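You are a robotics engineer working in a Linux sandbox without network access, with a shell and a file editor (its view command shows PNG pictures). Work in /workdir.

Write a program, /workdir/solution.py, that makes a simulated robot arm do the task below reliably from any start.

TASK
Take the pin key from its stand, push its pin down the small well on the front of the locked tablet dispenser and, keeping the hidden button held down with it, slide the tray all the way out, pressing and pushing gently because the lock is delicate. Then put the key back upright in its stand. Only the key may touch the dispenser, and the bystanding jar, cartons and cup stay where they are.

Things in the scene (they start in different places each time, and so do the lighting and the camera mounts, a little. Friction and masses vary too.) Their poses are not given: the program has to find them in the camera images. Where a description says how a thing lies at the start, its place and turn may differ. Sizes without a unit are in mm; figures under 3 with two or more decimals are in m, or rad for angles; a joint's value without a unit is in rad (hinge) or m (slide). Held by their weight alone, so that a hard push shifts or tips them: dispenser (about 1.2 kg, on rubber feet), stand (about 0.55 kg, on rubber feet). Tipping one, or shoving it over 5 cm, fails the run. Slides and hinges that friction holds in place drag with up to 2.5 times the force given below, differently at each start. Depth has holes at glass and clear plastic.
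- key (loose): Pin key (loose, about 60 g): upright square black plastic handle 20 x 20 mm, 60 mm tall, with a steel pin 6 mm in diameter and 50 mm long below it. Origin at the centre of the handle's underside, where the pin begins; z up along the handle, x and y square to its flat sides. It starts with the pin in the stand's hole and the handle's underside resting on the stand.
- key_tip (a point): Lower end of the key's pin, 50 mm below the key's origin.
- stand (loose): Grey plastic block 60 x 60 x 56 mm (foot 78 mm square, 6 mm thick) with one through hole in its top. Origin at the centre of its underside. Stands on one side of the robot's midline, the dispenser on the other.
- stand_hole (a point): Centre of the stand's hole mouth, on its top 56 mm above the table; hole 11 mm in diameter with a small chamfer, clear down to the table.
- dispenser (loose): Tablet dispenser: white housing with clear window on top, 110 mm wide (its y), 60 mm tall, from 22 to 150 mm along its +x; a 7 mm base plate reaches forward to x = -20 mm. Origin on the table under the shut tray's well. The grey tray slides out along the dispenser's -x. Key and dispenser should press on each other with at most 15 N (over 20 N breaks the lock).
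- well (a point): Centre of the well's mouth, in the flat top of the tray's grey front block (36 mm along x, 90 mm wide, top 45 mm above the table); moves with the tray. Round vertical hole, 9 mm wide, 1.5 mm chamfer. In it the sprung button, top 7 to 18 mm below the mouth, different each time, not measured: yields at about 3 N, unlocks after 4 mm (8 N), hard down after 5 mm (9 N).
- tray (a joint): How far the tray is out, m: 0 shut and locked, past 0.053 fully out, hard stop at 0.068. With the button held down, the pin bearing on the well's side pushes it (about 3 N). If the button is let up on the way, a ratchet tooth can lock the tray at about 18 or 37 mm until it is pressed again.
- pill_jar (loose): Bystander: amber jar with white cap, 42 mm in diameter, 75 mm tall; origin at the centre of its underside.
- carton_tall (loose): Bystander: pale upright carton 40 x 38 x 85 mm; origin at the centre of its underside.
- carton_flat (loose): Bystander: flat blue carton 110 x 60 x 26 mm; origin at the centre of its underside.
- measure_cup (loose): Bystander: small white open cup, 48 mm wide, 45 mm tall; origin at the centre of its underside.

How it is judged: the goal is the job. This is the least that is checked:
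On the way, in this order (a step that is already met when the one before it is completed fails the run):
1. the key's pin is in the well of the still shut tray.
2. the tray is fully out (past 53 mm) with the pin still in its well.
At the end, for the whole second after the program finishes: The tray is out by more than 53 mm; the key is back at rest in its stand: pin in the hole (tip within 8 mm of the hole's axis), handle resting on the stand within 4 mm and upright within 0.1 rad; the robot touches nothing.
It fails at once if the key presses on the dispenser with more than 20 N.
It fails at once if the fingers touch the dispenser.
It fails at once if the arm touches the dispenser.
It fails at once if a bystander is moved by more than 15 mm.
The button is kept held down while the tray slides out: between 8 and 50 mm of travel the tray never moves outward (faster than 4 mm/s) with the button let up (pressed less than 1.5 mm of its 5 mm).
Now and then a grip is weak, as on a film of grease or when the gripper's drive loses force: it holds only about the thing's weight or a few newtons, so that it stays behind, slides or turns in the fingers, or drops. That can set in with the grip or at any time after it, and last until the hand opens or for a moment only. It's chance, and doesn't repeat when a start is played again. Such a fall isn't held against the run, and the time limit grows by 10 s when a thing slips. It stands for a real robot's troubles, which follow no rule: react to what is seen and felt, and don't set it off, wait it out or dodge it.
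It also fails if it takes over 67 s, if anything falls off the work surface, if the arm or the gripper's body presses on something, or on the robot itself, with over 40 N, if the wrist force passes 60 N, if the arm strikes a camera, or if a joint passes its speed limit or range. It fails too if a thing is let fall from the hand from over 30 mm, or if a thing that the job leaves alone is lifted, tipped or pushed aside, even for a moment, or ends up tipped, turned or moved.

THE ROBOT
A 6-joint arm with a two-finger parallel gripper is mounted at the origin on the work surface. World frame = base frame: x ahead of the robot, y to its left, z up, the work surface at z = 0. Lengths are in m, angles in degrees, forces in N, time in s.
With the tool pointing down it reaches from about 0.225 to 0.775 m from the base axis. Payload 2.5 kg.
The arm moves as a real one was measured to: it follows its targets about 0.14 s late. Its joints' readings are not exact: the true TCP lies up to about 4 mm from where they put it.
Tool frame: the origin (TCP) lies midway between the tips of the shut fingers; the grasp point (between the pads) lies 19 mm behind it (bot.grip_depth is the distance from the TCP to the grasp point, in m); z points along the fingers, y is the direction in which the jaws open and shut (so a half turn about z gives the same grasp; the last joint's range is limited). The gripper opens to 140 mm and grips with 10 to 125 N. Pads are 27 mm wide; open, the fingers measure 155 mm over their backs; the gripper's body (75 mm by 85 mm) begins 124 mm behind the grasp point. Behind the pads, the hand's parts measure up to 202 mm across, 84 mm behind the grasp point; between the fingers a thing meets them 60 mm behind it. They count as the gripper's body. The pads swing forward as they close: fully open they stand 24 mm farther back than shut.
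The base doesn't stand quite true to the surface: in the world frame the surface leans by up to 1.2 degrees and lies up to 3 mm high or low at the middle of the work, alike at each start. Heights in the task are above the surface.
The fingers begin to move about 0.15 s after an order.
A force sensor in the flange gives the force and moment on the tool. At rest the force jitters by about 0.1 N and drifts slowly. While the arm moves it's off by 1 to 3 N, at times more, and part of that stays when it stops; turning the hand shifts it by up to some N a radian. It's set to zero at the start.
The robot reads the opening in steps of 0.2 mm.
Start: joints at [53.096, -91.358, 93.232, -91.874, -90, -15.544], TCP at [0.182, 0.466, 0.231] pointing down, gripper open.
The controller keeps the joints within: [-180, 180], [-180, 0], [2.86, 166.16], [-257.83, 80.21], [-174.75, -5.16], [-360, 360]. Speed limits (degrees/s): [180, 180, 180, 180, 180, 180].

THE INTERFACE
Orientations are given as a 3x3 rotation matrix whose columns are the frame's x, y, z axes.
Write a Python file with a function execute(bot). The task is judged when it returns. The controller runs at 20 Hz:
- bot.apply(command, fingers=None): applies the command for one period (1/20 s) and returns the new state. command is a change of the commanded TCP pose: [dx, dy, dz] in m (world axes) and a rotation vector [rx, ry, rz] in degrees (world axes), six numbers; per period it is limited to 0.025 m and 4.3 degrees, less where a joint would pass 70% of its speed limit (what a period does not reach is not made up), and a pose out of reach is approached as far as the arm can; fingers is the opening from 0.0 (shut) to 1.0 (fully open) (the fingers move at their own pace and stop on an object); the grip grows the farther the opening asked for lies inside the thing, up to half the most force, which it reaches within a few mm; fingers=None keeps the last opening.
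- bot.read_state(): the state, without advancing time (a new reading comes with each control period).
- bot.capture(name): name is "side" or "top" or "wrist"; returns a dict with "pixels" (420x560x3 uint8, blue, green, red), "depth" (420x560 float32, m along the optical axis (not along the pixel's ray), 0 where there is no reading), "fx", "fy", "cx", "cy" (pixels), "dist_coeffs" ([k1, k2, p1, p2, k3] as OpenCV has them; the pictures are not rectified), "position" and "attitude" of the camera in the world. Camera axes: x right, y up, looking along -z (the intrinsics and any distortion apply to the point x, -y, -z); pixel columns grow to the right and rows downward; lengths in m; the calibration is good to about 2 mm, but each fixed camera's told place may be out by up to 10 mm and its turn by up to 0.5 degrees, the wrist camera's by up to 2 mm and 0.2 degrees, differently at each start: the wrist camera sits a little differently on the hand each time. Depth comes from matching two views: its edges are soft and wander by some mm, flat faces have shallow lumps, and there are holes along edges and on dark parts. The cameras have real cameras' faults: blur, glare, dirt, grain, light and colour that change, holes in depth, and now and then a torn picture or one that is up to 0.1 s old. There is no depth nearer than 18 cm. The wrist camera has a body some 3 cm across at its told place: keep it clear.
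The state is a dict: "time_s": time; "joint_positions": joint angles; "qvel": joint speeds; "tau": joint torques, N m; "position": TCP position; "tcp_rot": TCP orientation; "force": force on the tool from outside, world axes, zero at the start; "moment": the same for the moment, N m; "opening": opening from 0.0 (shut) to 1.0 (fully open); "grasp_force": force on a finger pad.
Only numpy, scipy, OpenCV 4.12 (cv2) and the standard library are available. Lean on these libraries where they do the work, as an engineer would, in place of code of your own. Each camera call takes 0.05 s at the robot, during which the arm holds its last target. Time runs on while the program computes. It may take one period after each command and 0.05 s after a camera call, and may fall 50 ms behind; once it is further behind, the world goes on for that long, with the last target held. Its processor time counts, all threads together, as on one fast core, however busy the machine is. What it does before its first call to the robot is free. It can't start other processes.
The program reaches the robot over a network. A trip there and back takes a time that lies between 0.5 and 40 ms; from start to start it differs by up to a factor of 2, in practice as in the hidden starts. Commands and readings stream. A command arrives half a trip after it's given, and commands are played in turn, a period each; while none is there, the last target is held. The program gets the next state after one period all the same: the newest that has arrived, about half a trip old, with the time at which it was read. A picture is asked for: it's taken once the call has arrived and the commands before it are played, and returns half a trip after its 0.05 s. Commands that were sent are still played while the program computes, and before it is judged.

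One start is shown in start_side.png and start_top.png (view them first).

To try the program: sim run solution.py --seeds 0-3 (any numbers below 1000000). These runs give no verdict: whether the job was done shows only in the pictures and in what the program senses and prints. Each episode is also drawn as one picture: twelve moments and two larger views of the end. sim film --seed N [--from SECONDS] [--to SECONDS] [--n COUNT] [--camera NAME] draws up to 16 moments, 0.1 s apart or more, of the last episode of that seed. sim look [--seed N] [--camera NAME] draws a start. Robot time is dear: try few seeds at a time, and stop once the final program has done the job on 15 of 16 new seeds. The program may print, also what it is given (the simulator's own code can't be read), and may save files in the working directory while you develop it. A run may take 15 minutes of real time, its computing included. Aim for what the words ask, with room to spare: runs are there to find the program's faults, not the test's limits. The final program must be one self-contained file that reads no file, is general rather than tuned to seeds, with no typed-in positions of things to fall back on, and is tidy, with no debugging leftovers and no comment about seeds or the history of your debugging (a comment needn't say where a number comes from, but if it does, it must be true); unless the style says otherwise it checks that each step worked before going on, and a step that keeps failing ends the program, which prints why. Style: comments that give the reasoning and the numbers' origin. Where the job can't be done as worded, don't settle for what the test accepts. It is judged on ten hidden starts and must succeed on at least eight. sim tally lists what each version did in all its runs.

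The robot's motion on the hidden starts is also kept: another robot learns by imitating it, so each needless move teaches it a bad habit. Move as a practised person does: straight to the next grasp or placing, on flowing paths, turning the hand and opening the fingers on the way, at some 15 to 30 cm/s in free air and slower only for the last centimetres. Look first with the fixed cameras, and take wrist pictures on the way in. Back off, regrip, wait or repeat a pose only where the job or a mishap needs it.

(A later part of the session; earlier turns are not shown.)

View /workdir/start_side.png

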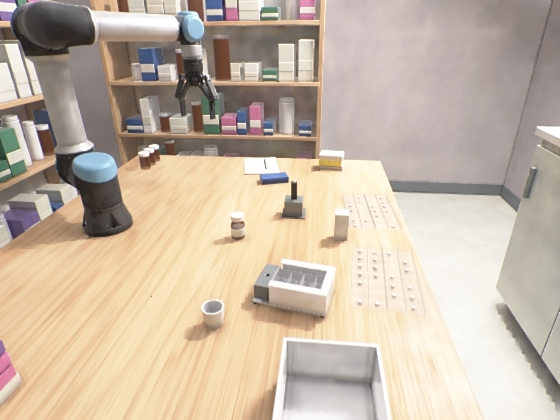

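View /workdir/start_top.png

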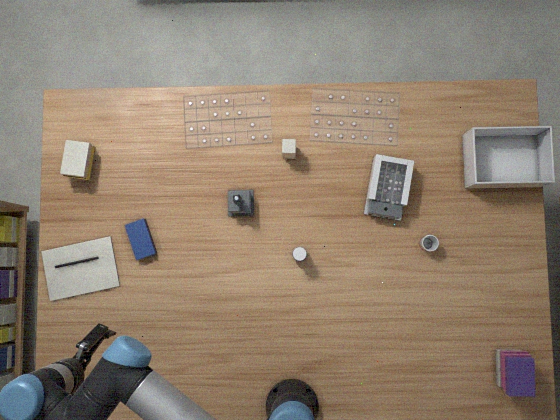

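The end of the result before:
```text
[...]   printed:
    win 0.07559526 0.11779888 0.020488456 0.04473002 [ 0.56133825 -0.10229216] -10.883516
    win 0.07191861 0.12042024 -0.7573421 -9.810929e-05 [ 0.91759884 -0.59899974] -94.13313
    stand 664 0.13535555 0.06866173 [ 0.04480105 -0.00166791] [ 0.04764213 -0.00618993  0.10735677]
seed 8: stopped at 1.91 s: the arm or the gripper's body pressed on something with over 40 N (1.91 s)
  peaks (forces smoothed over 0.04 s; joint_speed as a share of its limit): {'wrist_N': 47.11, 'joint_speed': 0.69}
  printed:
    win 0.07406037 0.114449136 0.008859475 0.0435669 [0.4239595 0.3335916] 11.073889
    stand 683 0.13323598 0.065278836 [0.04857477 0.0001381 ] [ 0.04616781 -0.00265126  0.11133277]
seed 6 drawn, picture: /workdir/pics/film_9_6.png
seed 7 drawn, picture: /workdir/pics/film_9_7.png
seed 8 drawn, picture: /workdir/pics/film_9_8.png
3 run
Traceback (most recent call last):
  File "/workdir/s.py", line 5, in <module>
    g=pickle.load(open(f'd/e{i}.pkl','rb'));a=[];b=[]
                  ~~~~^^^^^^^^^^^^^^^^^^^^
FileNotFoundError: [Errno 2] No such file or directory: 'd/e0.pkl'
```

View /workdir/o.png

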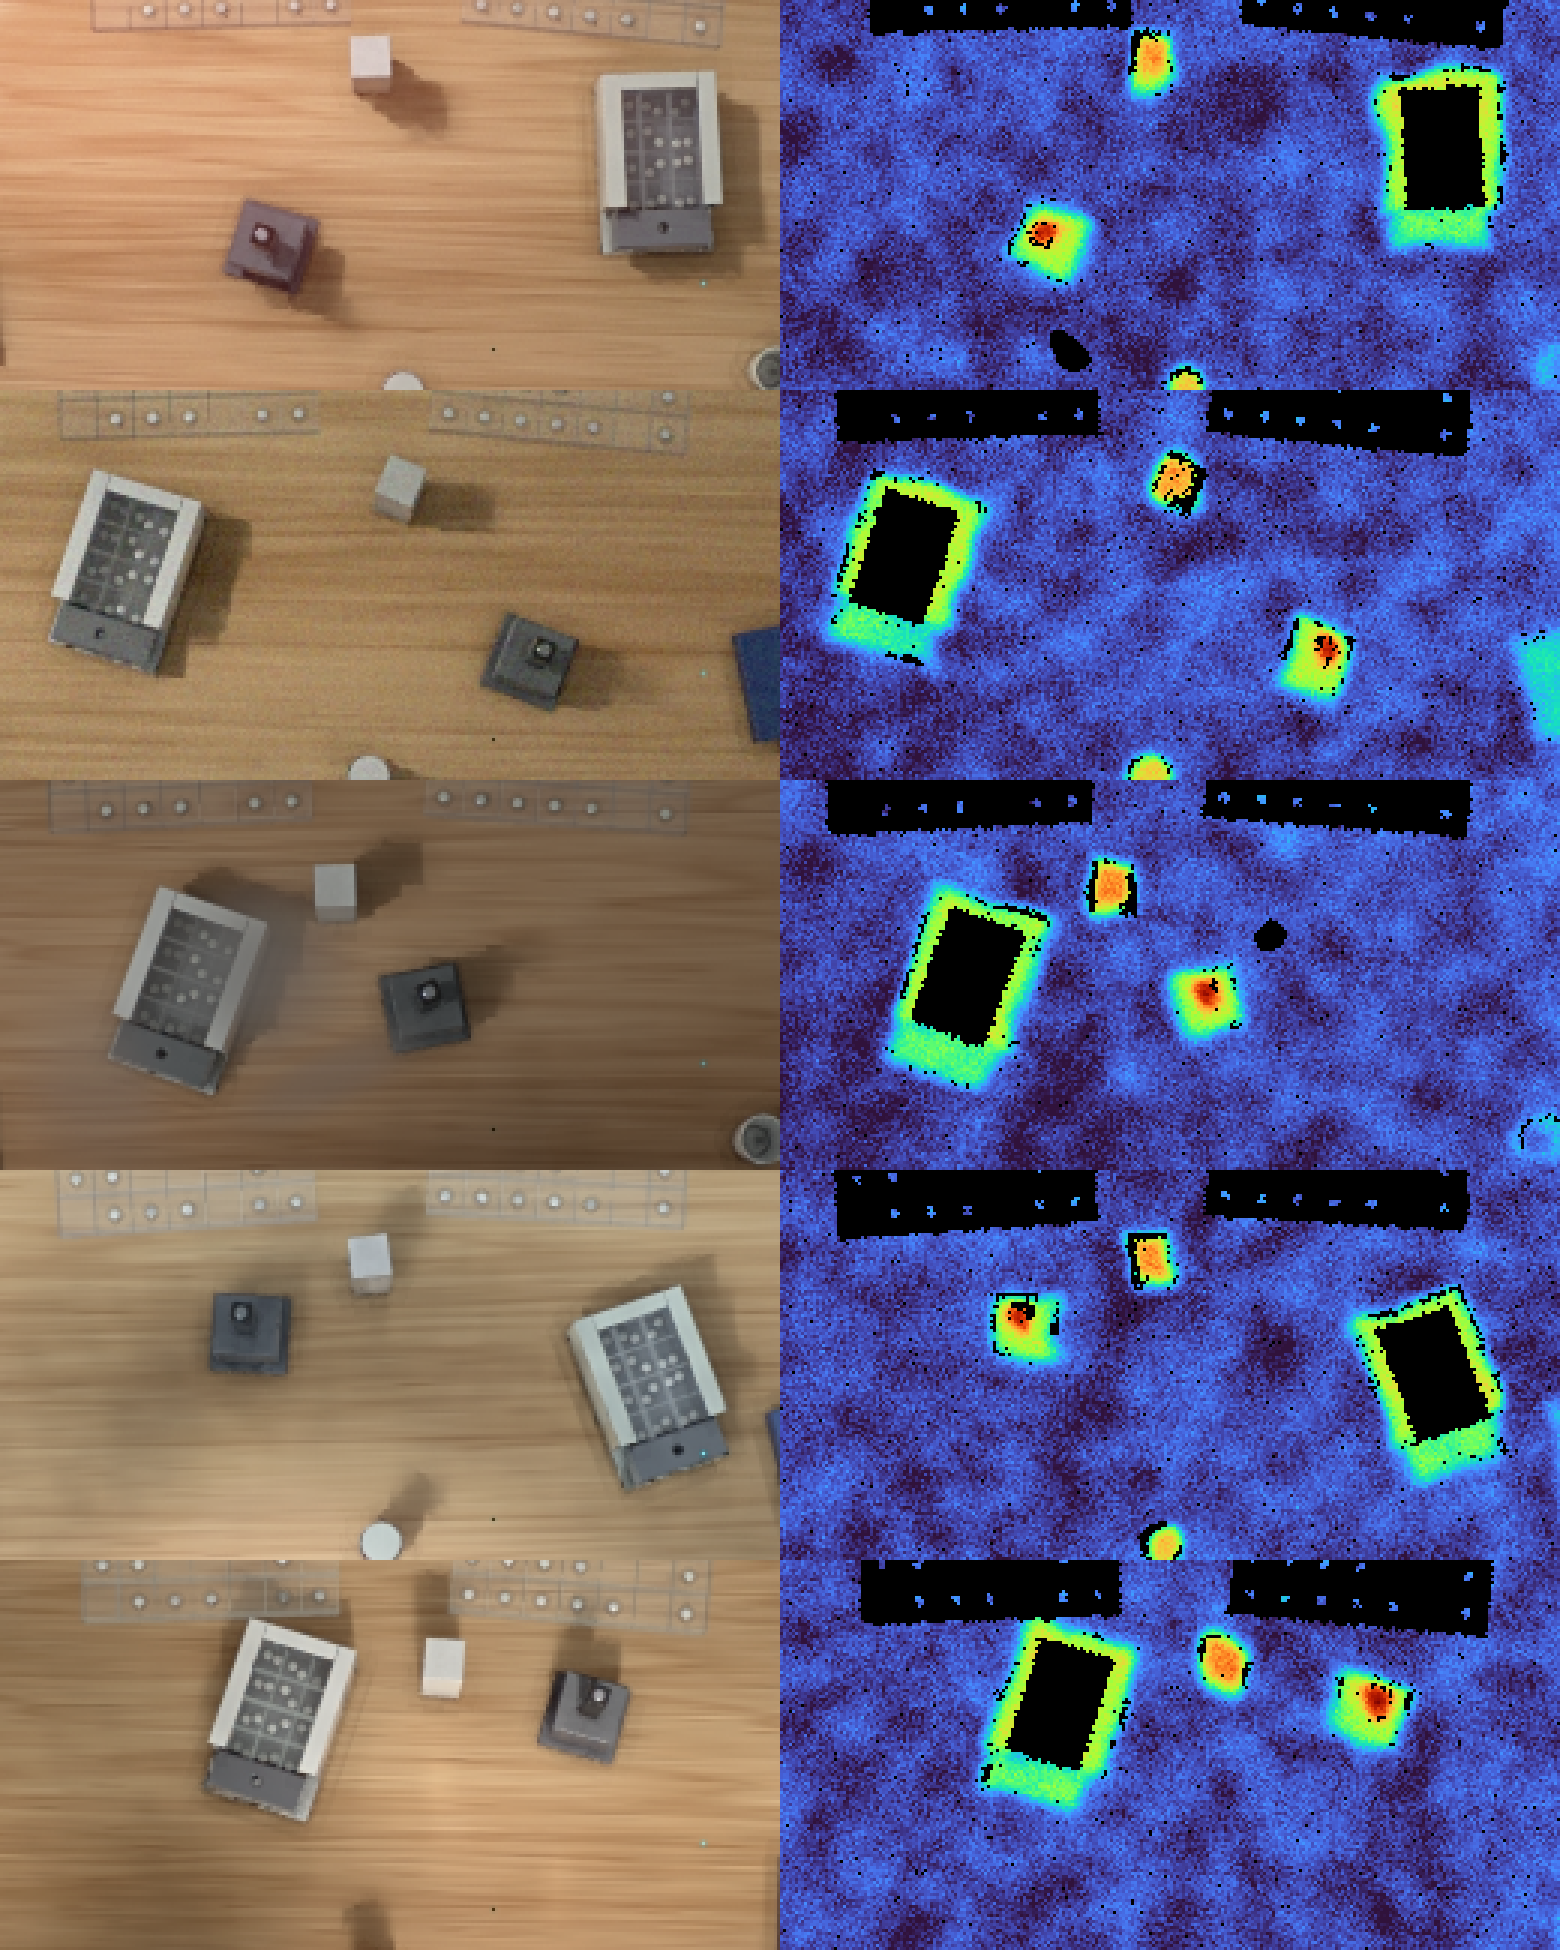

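```bash
cd /workdir; python3 - <<'E'
s=open('coarse.py').read()
s=s[:s.index('def survey')]+'''
def plan_view(v,img,z,x0,y0,cell,n,m,flags=cv2.INTER_LINEAR):
    G=np.array([[0,cell,x0],[cell,0,y0],[0,0,z]])-np.outer(v.pos,[0,0,1])
    return cv2.warpPerspective(img,v.K@v.R.T@G,(m,n),flags=flags|cv2.WARP_INVERSE_MAP)
def survey(v):
    P=v.cloud();ok=v.depth>0
    p=P[::4,::4][ok[::4,::4]];r=np.hypot(p[:,0],p[:,1]);p=p[(r<.8)&(p[:,0]>.15)&(abs(p[:,2])<.04)]
    A=np.c_[p[:,:2],np.ones(len(p))];m=np.ones(len(p),bool)
    for t in(.015,.008,.008):
        k=np.linalg.lstsq(A[m],p[m,2],rcond=None)[0];m=abs(A@k-p[:,2])<t
    H=np.where(ok,P[...,2]-P[...,:2]@k[:2]-k[2],0).astype(np.float32)
    g=cv2.cvtColor(v.bgr,cv2.COLOR_BGR2GRAY).astype(np.float32)
    cell=.003;x0,y0=.1,-.75;n,m=280,500;z=.056+k@[.5,0,1]
    L=np.dstack([~ok,ok&(H>.03)&(H<.135),ok&(H<.025),g]).astype(np.float32)
    hole,raised,floor,g=cv2.split(plan_view(v,L,z,x0,y0,cell,n,m))
    X,Y=np.mgrid[:n,:m]*cell+np.array([x0,y0])[:,None,None];reach=(np.hypot(X,Y)>.225)&(np.hypot(X,Y)<.85)
    x,y=np.mgrid[-40:41,-40:41]*cell;r=np.hypot(x,y)
    def mean(im,mask):return cv2.filter2D(im,-1,(mask/mask.sum()).astype(np.float32))
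    ring=(r>.05)&(r<.06)
    s=mean(raised+.6*hole,r<.028)*mean(floor,ring)*np.clip(2.5*(1-mean(g,r<.028)/(mean(g,ring)+1)),0,1)*reach
    i=np.unravel_index(s.argmax(),s.shape);key=np.array([X[i],Y[i]]);s1=s[i];s[np.hypot(X-key[0],Y-key[1])<.06]=0
    s2=mean(hole,r<.03)*mean(raised,(r>.042)&(r<.075))*reach
    i=np.unravel_index(s2.argmax(),s.shape);c=np.array([X[i],Y[i]]);a2=s2[i];s2[np.hypot(X-c[0],Y-c[1])<.1]=0
    w=50;pad=lambda im:np.pad(im,w)[i[0]:i[0]+2*w+1,i[1]:i[1]+2*w+1]
    L=np.dstack([pad(hole),pad(raised)]);best=(-1e9,)
    def fit(a):
        u=x*np.cos(a)+y*np.sin(a)+.08;t=abs(y*np.cos(a)-x*np.sin(a))
        def box(a,b,h):return np.clip(np.minimum(np.minimum(u-a,b-u),h-t)/cell+.5,0,1)
        win=box(.022,.138,.037);body=np.maximum(box(.022,.15,.055),box(-.018,.03,.045))
        T=np.dstack([win,body-win]).astype(np.float32)
        r=cv2.matchTemplate(L,T,cv2.TM_CCORR_NORMED);j=np.unravel_index(r.argmax(),r.shape)
        return r[j],a,c+(np.array(j)-10)*cell
    b=max((fit(a) for a in np.radians(np.arange(-180,180,15))),key=lambda t:t[0]);opp=fit(b[1]+np.pi)[0]
    b=max((fit(b[1]+a) for a in np.radians(np.arange(-8,9,2))),key=lambda t:t[0])
    a=b[1];well=b[2]-.08*np.array([np.cos(a),np.sin(a)])
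    print('key',key.round(3),round(s1,2),round(s.max(),2),'disp',round(a2,2),round(s2.max(),2),round(b[0],2),round(opp,2),well.round(3),round(np.degrees(a)))
    return key,well,a
if __name__=='__main__':
    import pickle,time
    for i in range(6):
        for j in (0,1): v=View(pickle.load(open(f'd/g{i}.pkl','rb'))['top'][j]);t=time.process_time();survey(v);t=time.process_time()-t
    print(t)
'''
open('coarse.py','w').write(s)
e=open('ex.py').read();open('ex.py','w').write(s[:s.index('if __name__')]+e[e.index('import pickle,os'):])
E
python3 coarse.py
```

```text
key [0.532 0.105] 0.77 0.49 disp 0.47 0.11 0.84 0.77 [ 0.56 -0.27] 2
key [0.529 0.105] 0.7 0.44 disp 0.46 0.09 0.81 0.74 [ 0.56 -0.27] 2
key [ 0.538 -0.168] 0.85 0.39 disp 0.49 0.07 0.9 0.81 [0.563 0.257] -17
key [ 0.541 -0.168] 0.85 0.32 disp 0.43 0.08 0.82 0.69 [0.56  0.257] -17
key [ 0.583 -0.063] 0.86 0.38 disp 0.5 0.07 0.94 0.8 [0.534 0.191] -19
key [ 0.583 -0.066] 0.78 0.31 disp 0.54 0.08 0.94 0.82 [0.534 0.191] -19
key [0.64  0.135] 0.78 0.36 disp 0.46 0.06 0.92 0.81 [ 0.512 -0.284] 17
key [0.643 0.132] 0.81 0.33 disp 0.48 0.07 0.9 0.81 [ 0.512 -0.284] 17
key [ 0.661 -0.192] 0.74 0.32 disp 0.52 0.13 0.81 0.72 [0.578 0.125] -17
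key [ 0.661 -0.192] 0.73 0.35 disp 0.47 0.13 0.81 0.7 [0.578 0.125] -17
key [0.535 0.276] 0.64 0.32 disp 0.43 0.08 0.92 0.78 [ 0.417 -0.149] -9
key [0.538 0.273] 0.66 0.31 disp 0.39 0.09 0.88 0.76 [ 0.417 -0.149] -9
0.09731971599999989
```

```bash
cd /workdir; sed -i "s/i=len(\[f for f in os.listdir('d') if f.startswith('e')\])/i=int(abs(key[0])*1000)/" ex.py; sim run ex.py --seeds 6-7; sed -i "s/for i in range(3):/import glob\nfor f in sorted(glob.glob('d\/e*')):/; s/open(f'd\/e{i}.pkl'/open(f/; s/rows\[:3\]+rows\[4:5\]/rows/" s.py; python3 s.py; ls d
```

View /workdir/o.png

```text
seed 6: ran (9.38 s, 0.07 s of it while the program computed)
  peaks (forces smoothed over 0.04 s; joint_speed as a share of its limit): {'wrist_N': 3.53, 'joint_speed': 0.5}
  printed:
    key [ 0.565 -0.225] 0.61 0.38 disp 0.5 0.06 0.94 0.81 [0.443 0.258] -4
seed 7: ran (9.4 s, 0.07 s of it while the program computed)
  peaks (forces smoothed over 0.04 s; joint_speed as a share of its limit): {'wrist_N': 1.9, 'joint_speed': 0.29}
  printed:
    key [0.481 0.183] 0.87 0.4 disp 0.47 0.09 0.86 0.76 [ 0.561 -0.102] -11
seed 6 drawn, picture: /workdir/pics/film_11_6.png
seed 7 drawn, picture: /workdir/pics/film_11_7.png
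2 run
e481.pkl
e565.pkl
g0.pkl
g1.pkl
g2.pkl
g3.pkl
g4.pkl
g5.pkl
```

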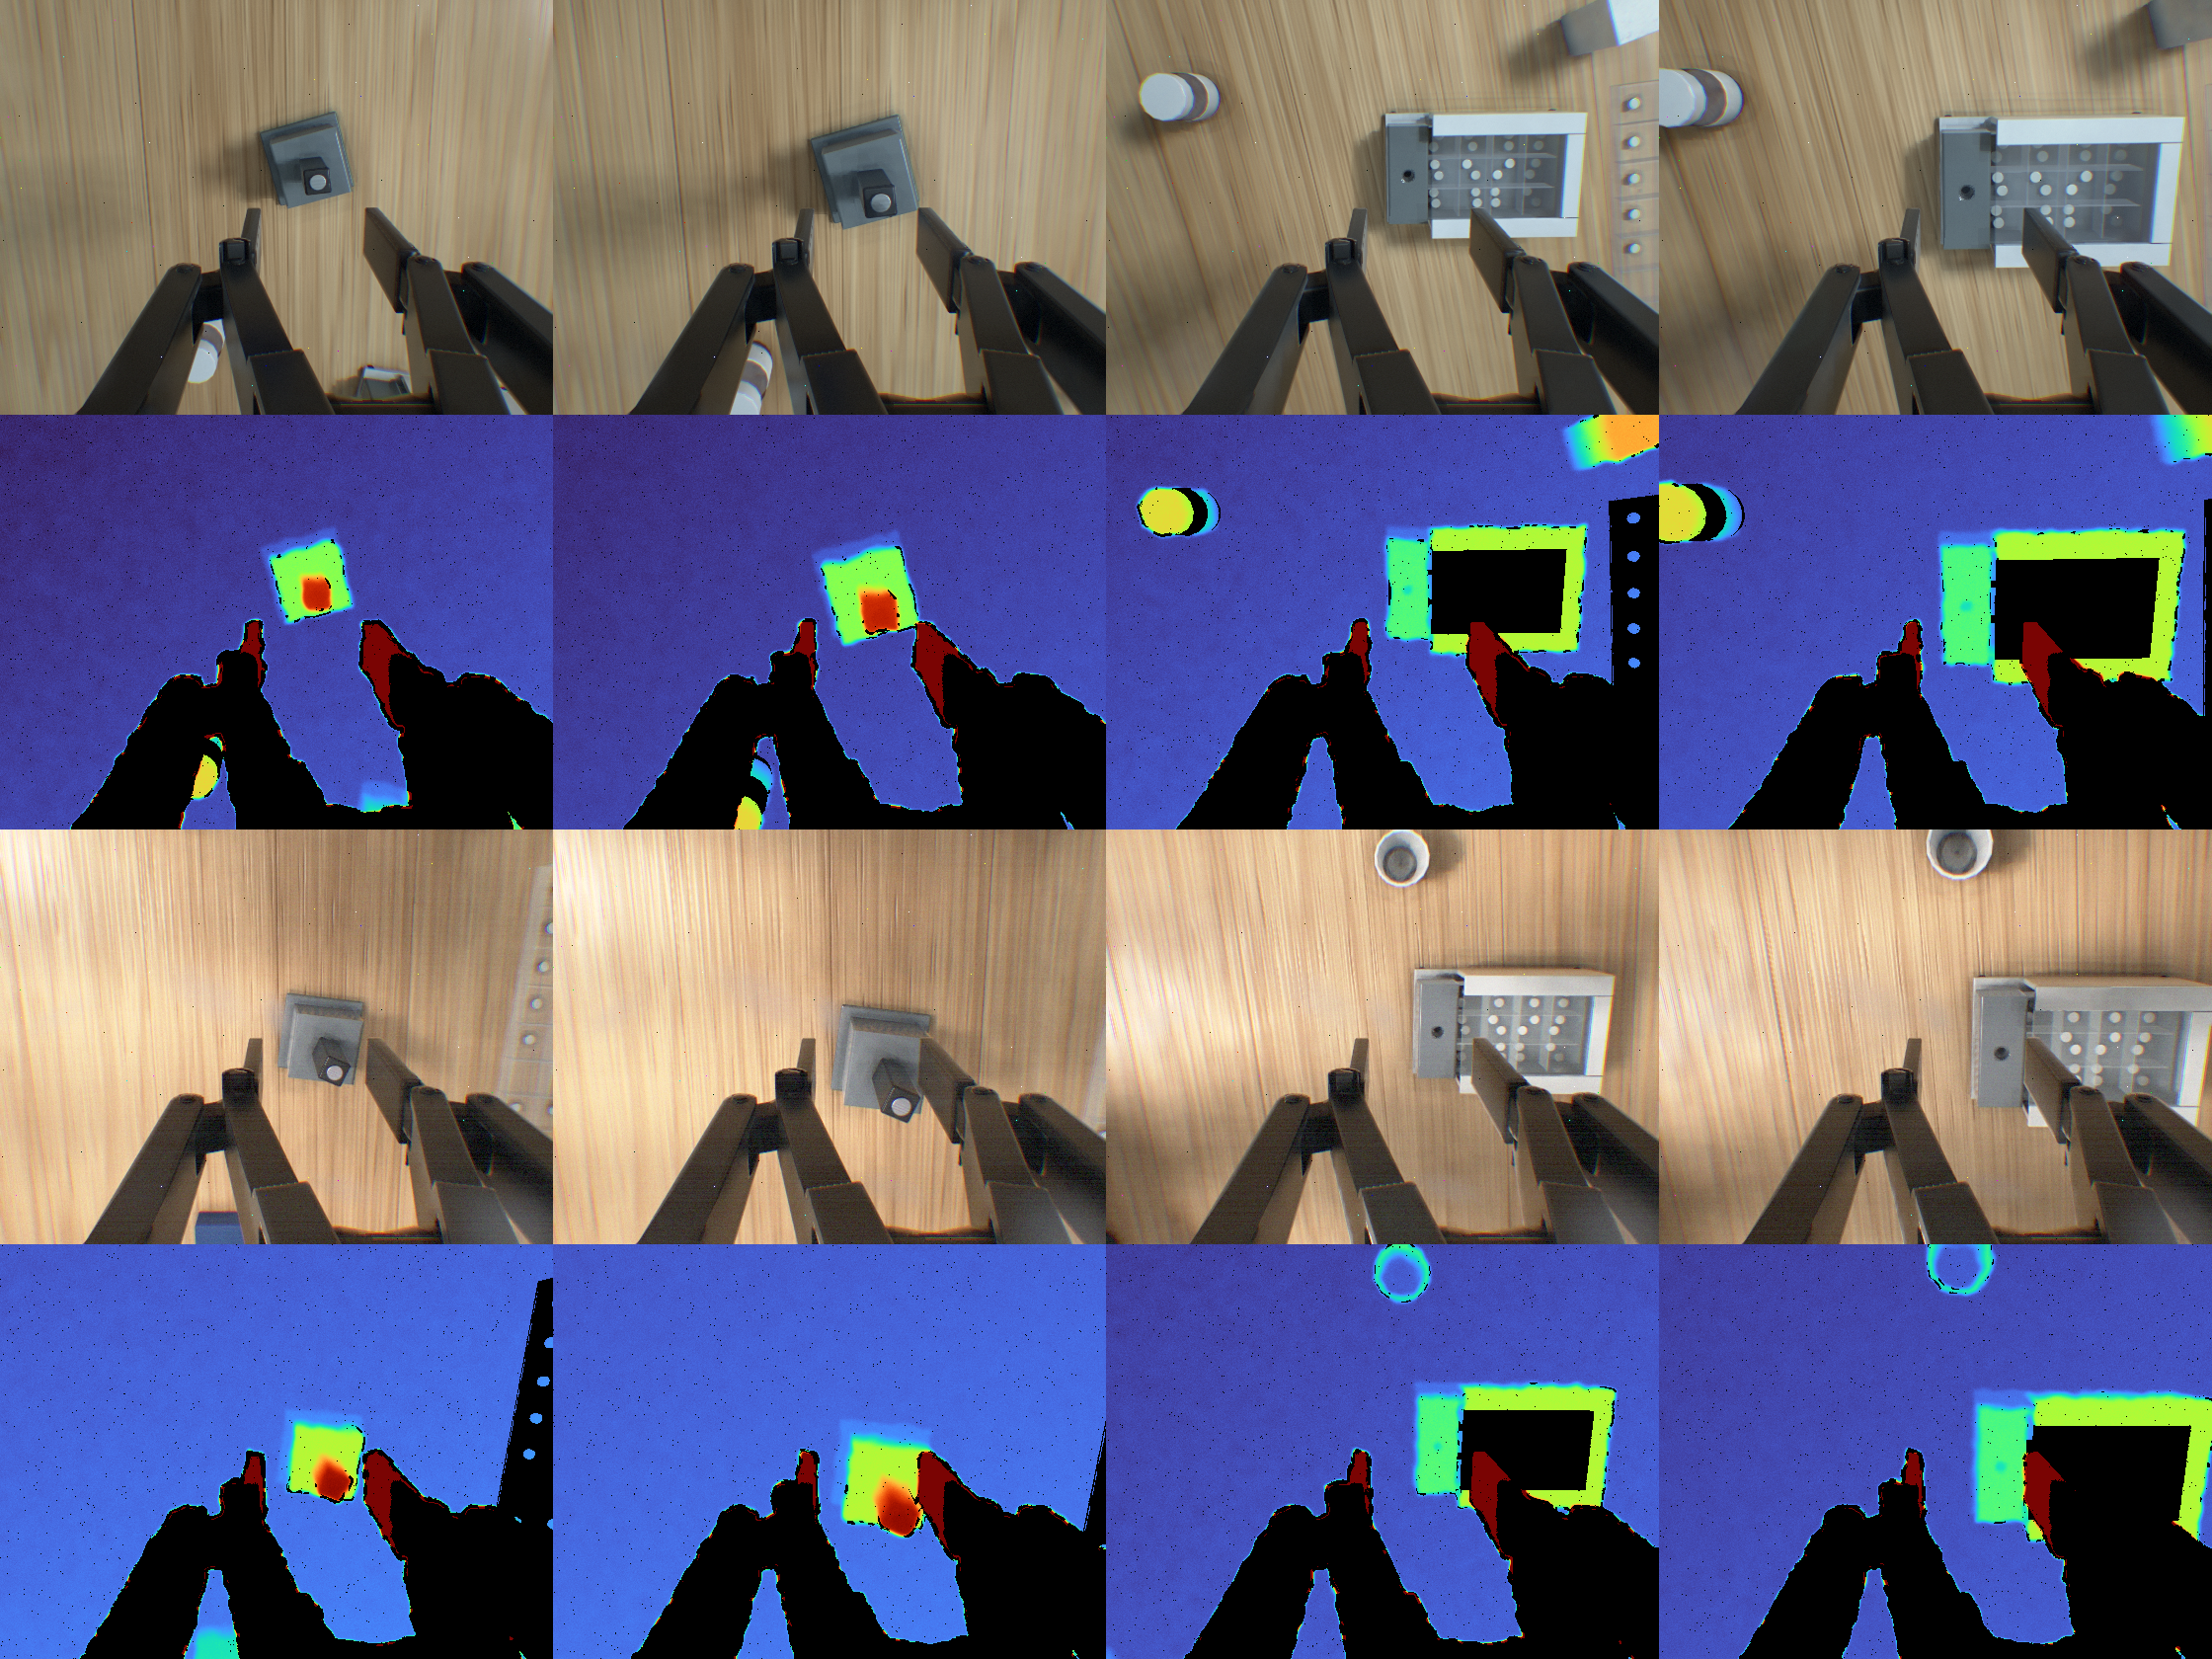

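```bash
cd /workdir; cat > s2.py <<'E'
import pickle,numpy as np,cv2,glob
from coarse import *
np.set_printoptions(precision=4,suppress=True,linewidth=200)
rows=[]
for f in sorted(glob.glob('d/e*')):
    g=pickle.load(open(f,'rb'));a=[]
    for j,(c,s,n) in enumerate(g['pics']):
        v=View(c);P=v.cloud();ok=v.depth>0
        p=P[ok&(abs(P[...,2])<.02)];o=s['position'][:2];A=np.c_[p[:,:2]-o,np.ones(len(p))];m=np.ones(len(p),bool)
        for t in(.006,.003,.002):
            k=np.linalg.lstsq(A[m],p[m,2],rcond=None)[0];m=abs(A@k-p[:,2])<t
        H=P[...,2]-(P[...,:2]-o)@k[:2]-k[2];near=ok&(np.linalg.norm(P[...,:2]-o,axis=-1)<.035)
        print(j,s['position'],np.degrees(k[:2]),k[2].round(4),np.std((A@k-p[:,2])[m]).round(4),[np.median(H[near&(abs(H-h)<.006)]).round(4) for h in((.056,.116) if j<4 else (.045,.06))],s['tcp_rot'].T@(v.pos-s['position']))
        if j>=2:
            u=v.project([*(g['key'] if j<4 else g['well']),.1 if j<4 else .045]).astype(int)
            a.append(cv2.resize(c['pixels'][u[1]-50:u[1]+50,u[0]-50:u[0]+50],None,fx=5,fy=5,interpolation=cv2.INTER_CUBIC))
    rows.append(np.hstack(a))
for p,R,s in g['log'][:75:2]:print(round(s['time_s'],3),p,(s['position']-p)*1000,s['force'].round(2),s['moment'].round(3),round(s['opening'],3))
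cv2.imwrite('o.png',np.vstack(rows))
E
python3 s2.py
```

View /workdir/o.png

```text
0 [0.4184 0.2428 0.2066] [ 0.4731 -0.7367] -0.0022 0.0008 [np.float64(nan), np.float64(nan)] [ 0.0816 -0.0319 -0.2256]
1 [0.4654 0.1979 0.2016] [ 0.4929 -0.7721] -0.0016 0.0008 [np.float64(0.0565), np.float64(0.1173)] [ 0.0787 -0.0281 -0.2252]
2 [0.481 0.183 0.2  ] [ 0.5059 -0.7873] -0.0014 0.0008 [np.float64(0.0566), np.float64(0.1172)] [ 0.0737 -0.0232 -0.2247]
3 [0.481 0.183 0.14 ] [ 0.5107 -0.7927] -0.0011 0.0008 [np.float64(0.0566), np.float64(0.1169)] [ 0.0737 -0.0232 -0.2247]
4 [ 0.5615 -0.1017  0.2   ] [ 0.4415 -0.9532] 0.002 0.0008 [np.float64(0.0453), np.float64(nan)] [ 0.0737 -0.0232 -0.2246]
5 [ 0.5615 -0.1017  0.135 ] [ 0.4455 -0.9544] 0.0022 0.0008 [np.float64(0.0453), np.float64(nan)] [ 0.0737 -0.0232 -0.2247]
0 [ 0.4646 -0.0408  0.2088] [ 0.3484 -0.85  ] 0.0057 0.0008 [np.float64(nan), np.float64(nan)] [ 0.0934 -0.0351 -0.2256]
1 [ 0.5231 -0.1488  0.2036] [ 0.3358 -0.906 ] 0.007 0.0008 [np.float64(nan), np.float64(nan)] [ 0.0843 -0.0288 -0.2252]
2 [ 0.5438 -0.1868  0.2017] [ 0.3445 -0.9361] 0.0075 0.0008 [np.float64(0.0559), np.float64(0.1143)] [ 0.0737 -0.0232 -0.2246]
3 [ 0.5438 -0.1868  0.1417] [ 0.343  -0.9297] 0.0072 0.0008 [np.float64(0.0559), np.float64(0.1146)] [ 0.0737 -0.0232 -0.2247]
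4 [0.422  0.2958 0.2017] [ 0.3838 -0.6302] 0.0021 0.0008 [np.float64(0.0448), np.float64(nan)] [ 0.0736 -0.0232 -0.2246]
5 [0.422  0.2958 0.1368] [ 0.3863 -0.6308] 0.0017 0.0008 [np.float64(0.0449), np.float64(nan)] [ 0.0737 -0.0232 -0.2247]
0.175 [0.1821 0.4656 0.2312] [-0.0272  0.0569  0.0036] [ 0.03 -0.2   0.07] [-0.    -0.001 -0.001] 1.0
0.275 [0.1829 0.4643 0.2311] [-0.6864  1.2561  0.0549] [-0.28  0.42  0.18] [0.012 0.009 0.007] 1.0
0.375 [0.1854 0.4598 0.2309] [-2.635   4.7505  0.2019] [-0.21  0.95 -0.2 ] [0.084 0.026 0.002] 0.855
0.475 [0.1905 0.4505 0.2305] [-5.7957 10.3763  0.386 ] [-0.44  0.53 -0.96] [ 0.096  0.057 -0.008] 0.677
0.575 [0.1988 0.4355 0.2298] [-9.7535 17.6717  0.7645] [-0.18  1.38  0.  ] [ 0.114  0.066 -0.009] 0.498
0.675 [0.2106 0.4143 0.2289] [-14.2121  25.9122   1.1699] [-0.67  1.38 -0.31] [ 0.139  0.074 -0.002] 0.401
0.775 [0.2259 0.3867 0.2276] [-18.8163  34.5264   1.6193] [-1.65  0.1   1.82] [ 0.116  0.08  -0.01 ] 0.399
0.875 [0.2446 0.353  0.2261] [-23.2065  43.0655   2.0937] [0.26 1.21 0.17] [ 0.131  0.091 -0.01 ] 0.399
0.975 [0.2663 0.3138 0.2243] [-27.2238  51.0334   2.5443] [-1.85  1.82  0.05] [ 0.127  0.091 -0.018] 0.399
1.075 [0.2907 0.2699 0.2224] [-30.675   58.0952   2.904 ] [-1.36  0.24  0.24] [ 0.078  0.065 -0.017] 0.399
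1.175 [0.3171 0.2222 0.2202] [-33.8835  64.6193   3.1789] [0.72 1.3  1.28] [ 0.021  0.017 -0.012] 0.399
1.275 [0.345  0.1719 0.2179] [-37.7278  71.9992   3.4491] [ 0.3  -0.56  0.27] [ 0.024  0.035 -0.011] 0.399
1.375 [0.3736 0.1203 0.2156] [-42.1874  80.2656   3.7559] [-0.26 -0.59 -0.18] [-0.004  0.027 -0.011] 0.399
1.475 [0.4021 0.0688 0.2133] [-46.6352  88.3992   4.0724] [-0.86  0.61  0.39] [-0.015  0.02  -0.018] 0.399
1.575 [0.43   0.0185 0.211 ] [-50.3864  95.1551   4.4309] [-0.46 -0.35  1.93] [-0.007  0.02  -0.016] 0.399
1.675 [ 0.4565 -0.0292  0.2088] [-52.7208  99.2498   4.7056] [-2.74 -0.39  0.57] [-0.005  0.037 -0.017] 0.399
1.775 [ 0.4808 -0.0732  0.2069] [-52.9918  99.528    4.8506] [-1.96  1.31 -0.35] [ 0.007  0.053 -0.021] 0.399
1.875 [ 0.5026 -0.1124  0.2051] [-50.9557  95.4766   4.7814] [-2.06  0.5  -0.07] [-0.044  0.014 -0.024] 0.399
2.033 [ 0.5212 -0.146   0.2036] [-42.2191  77.4406   3.5179] [-2.07  1.54 -0.52] [ 0.132  0.141 -0.017] 0.399
2.133 [ 0.5365 -0.1736  0.2023] [-42.1865  77.4568   3.852 ] [-1.58  1.48  0.08] [ 0.01   0.029 -0.01 ] 0.399
2.233 [ 0.5483 -0.1948  0.2014] [-38.6624  70.8504   3.515 ] [-0.85 -0.27 -0.59] [-0.082 -0.009 -0.008] 0.399
2.392 [ 0.5566 -0.2098  0.2007] [-29.406   53.2383   2.3188] [-1.24 -0.36 -0.64] [-0.203 -0.049 -0.023] 0.399
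2.492 [ 0.5617 -0.2191  0.2003] [-28.6357  51.7357   2.2664] [-0.99 -0.52  0.3 ] [-0.022  0.025 -0.019] 0.399
2.592 [ 0.5642 -0.2236  0.2001] [-25.8798  46.726    2.0762] [-1.15  0.35 -0.05] [-0.054  0.013 -0.015] 0.399
2.692 [ 0.565  -0.2249  0.2   ] [-23.2848  41.9325   1.8063] [-1.58  0.33  0.32] [-0.067 -0.011 -0.013] 0.399
2.792 [ 0.565 -0.225  0.2  ] [-21.8054  39.2498   1.6956] [-1.37 -0.03  0.04] [-0.04   0.024 -0.028] 0.399
2.892 [ 0.565 -0.225  0.2  ] [-21.351   38.4583   1.6787] [-1.38  0.39 -0.34] [-0.025  0.038 -0.032] 0.399
2.992 [ 0.565 -0.225  0.2  ] [-21.2324  38.2815   1.6989] [-1.45  0.44  0.21] [-0.013  0.025 -0.024] 0.399
3.15 [ 0.565  -0.225   0.1998] [-21.1936  38.233    1.9172] [-1.32  0.58  0.16] [-0.007  0.028 -0.019] 0.399
3.25 [ 0.565  -0.225   0.1958] [-21.1552  38.2037   5.5898] [-1.16  0.75  0.44] [-0.007  0.028 -0.006] 0.399
3.35 [ 0.565  -0.225   0.1852] [-21.0743  38.1572  13.2125] [-1.24  0.55  1.13] [-0.017  0.032 -0.03 ] 0.399
3.45 [ 0.565 -0.225  0.17 ] [-20.9696  38.0858  20.1596] [-1.51  0.27  1.72] [-0.024  0.022 -0.037] 0.399
3.55 [ 0.565  -0.225   0.1548] [-20.9758  38.0898  22.2137] [-1.28 -0.6   0.07] [-0.019  0.028 -0.024] 0.399
3.65 [ 0.565  -0.225   0.1442] [-21.0838  38.1584  18.2122] [-1.83 -0.08 -0.33] [-0.02   0.028 -0.037] 0.399
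3.75 [ 0.565  -0.225   0.1402] [-21.2542  38.2586  10.3946] [-1.59 -0.5  -0.63] [-0.025  0.042 -0.059] 0.399
3.85 [ 0.565 -0.225  0.14 ] [-21.3314  38.3077   4.2542] [-1.69  0.44 -1.17] [-0.009  0.047 -0.03 ] 0.399
3.95 [ 0.565 -0.225  0.14 ] [-21.2657  38.266    2.2935] [-1.42  0.72 -0.29] [ 0.006  0.037 -0.01 ] 0.399
4.05 [ 0.565 -0.225  0.14 ] [-21.2123  38.237    1.8516] [-1.25  0.73 -0.17] [-0.     0.043 -0.012] 0.399
numpy/_core/fromnumeric.py:3860: RuntimeWarning: Mean of empty slice.
  return _methods._mean(a, axis=axis, dtype=dtype,
numpy/_core/_methods.py:144: RuntimeWarning: invalid value encountered in scalar divide
  ret = ret.dtype.type(ret / rcount)
```

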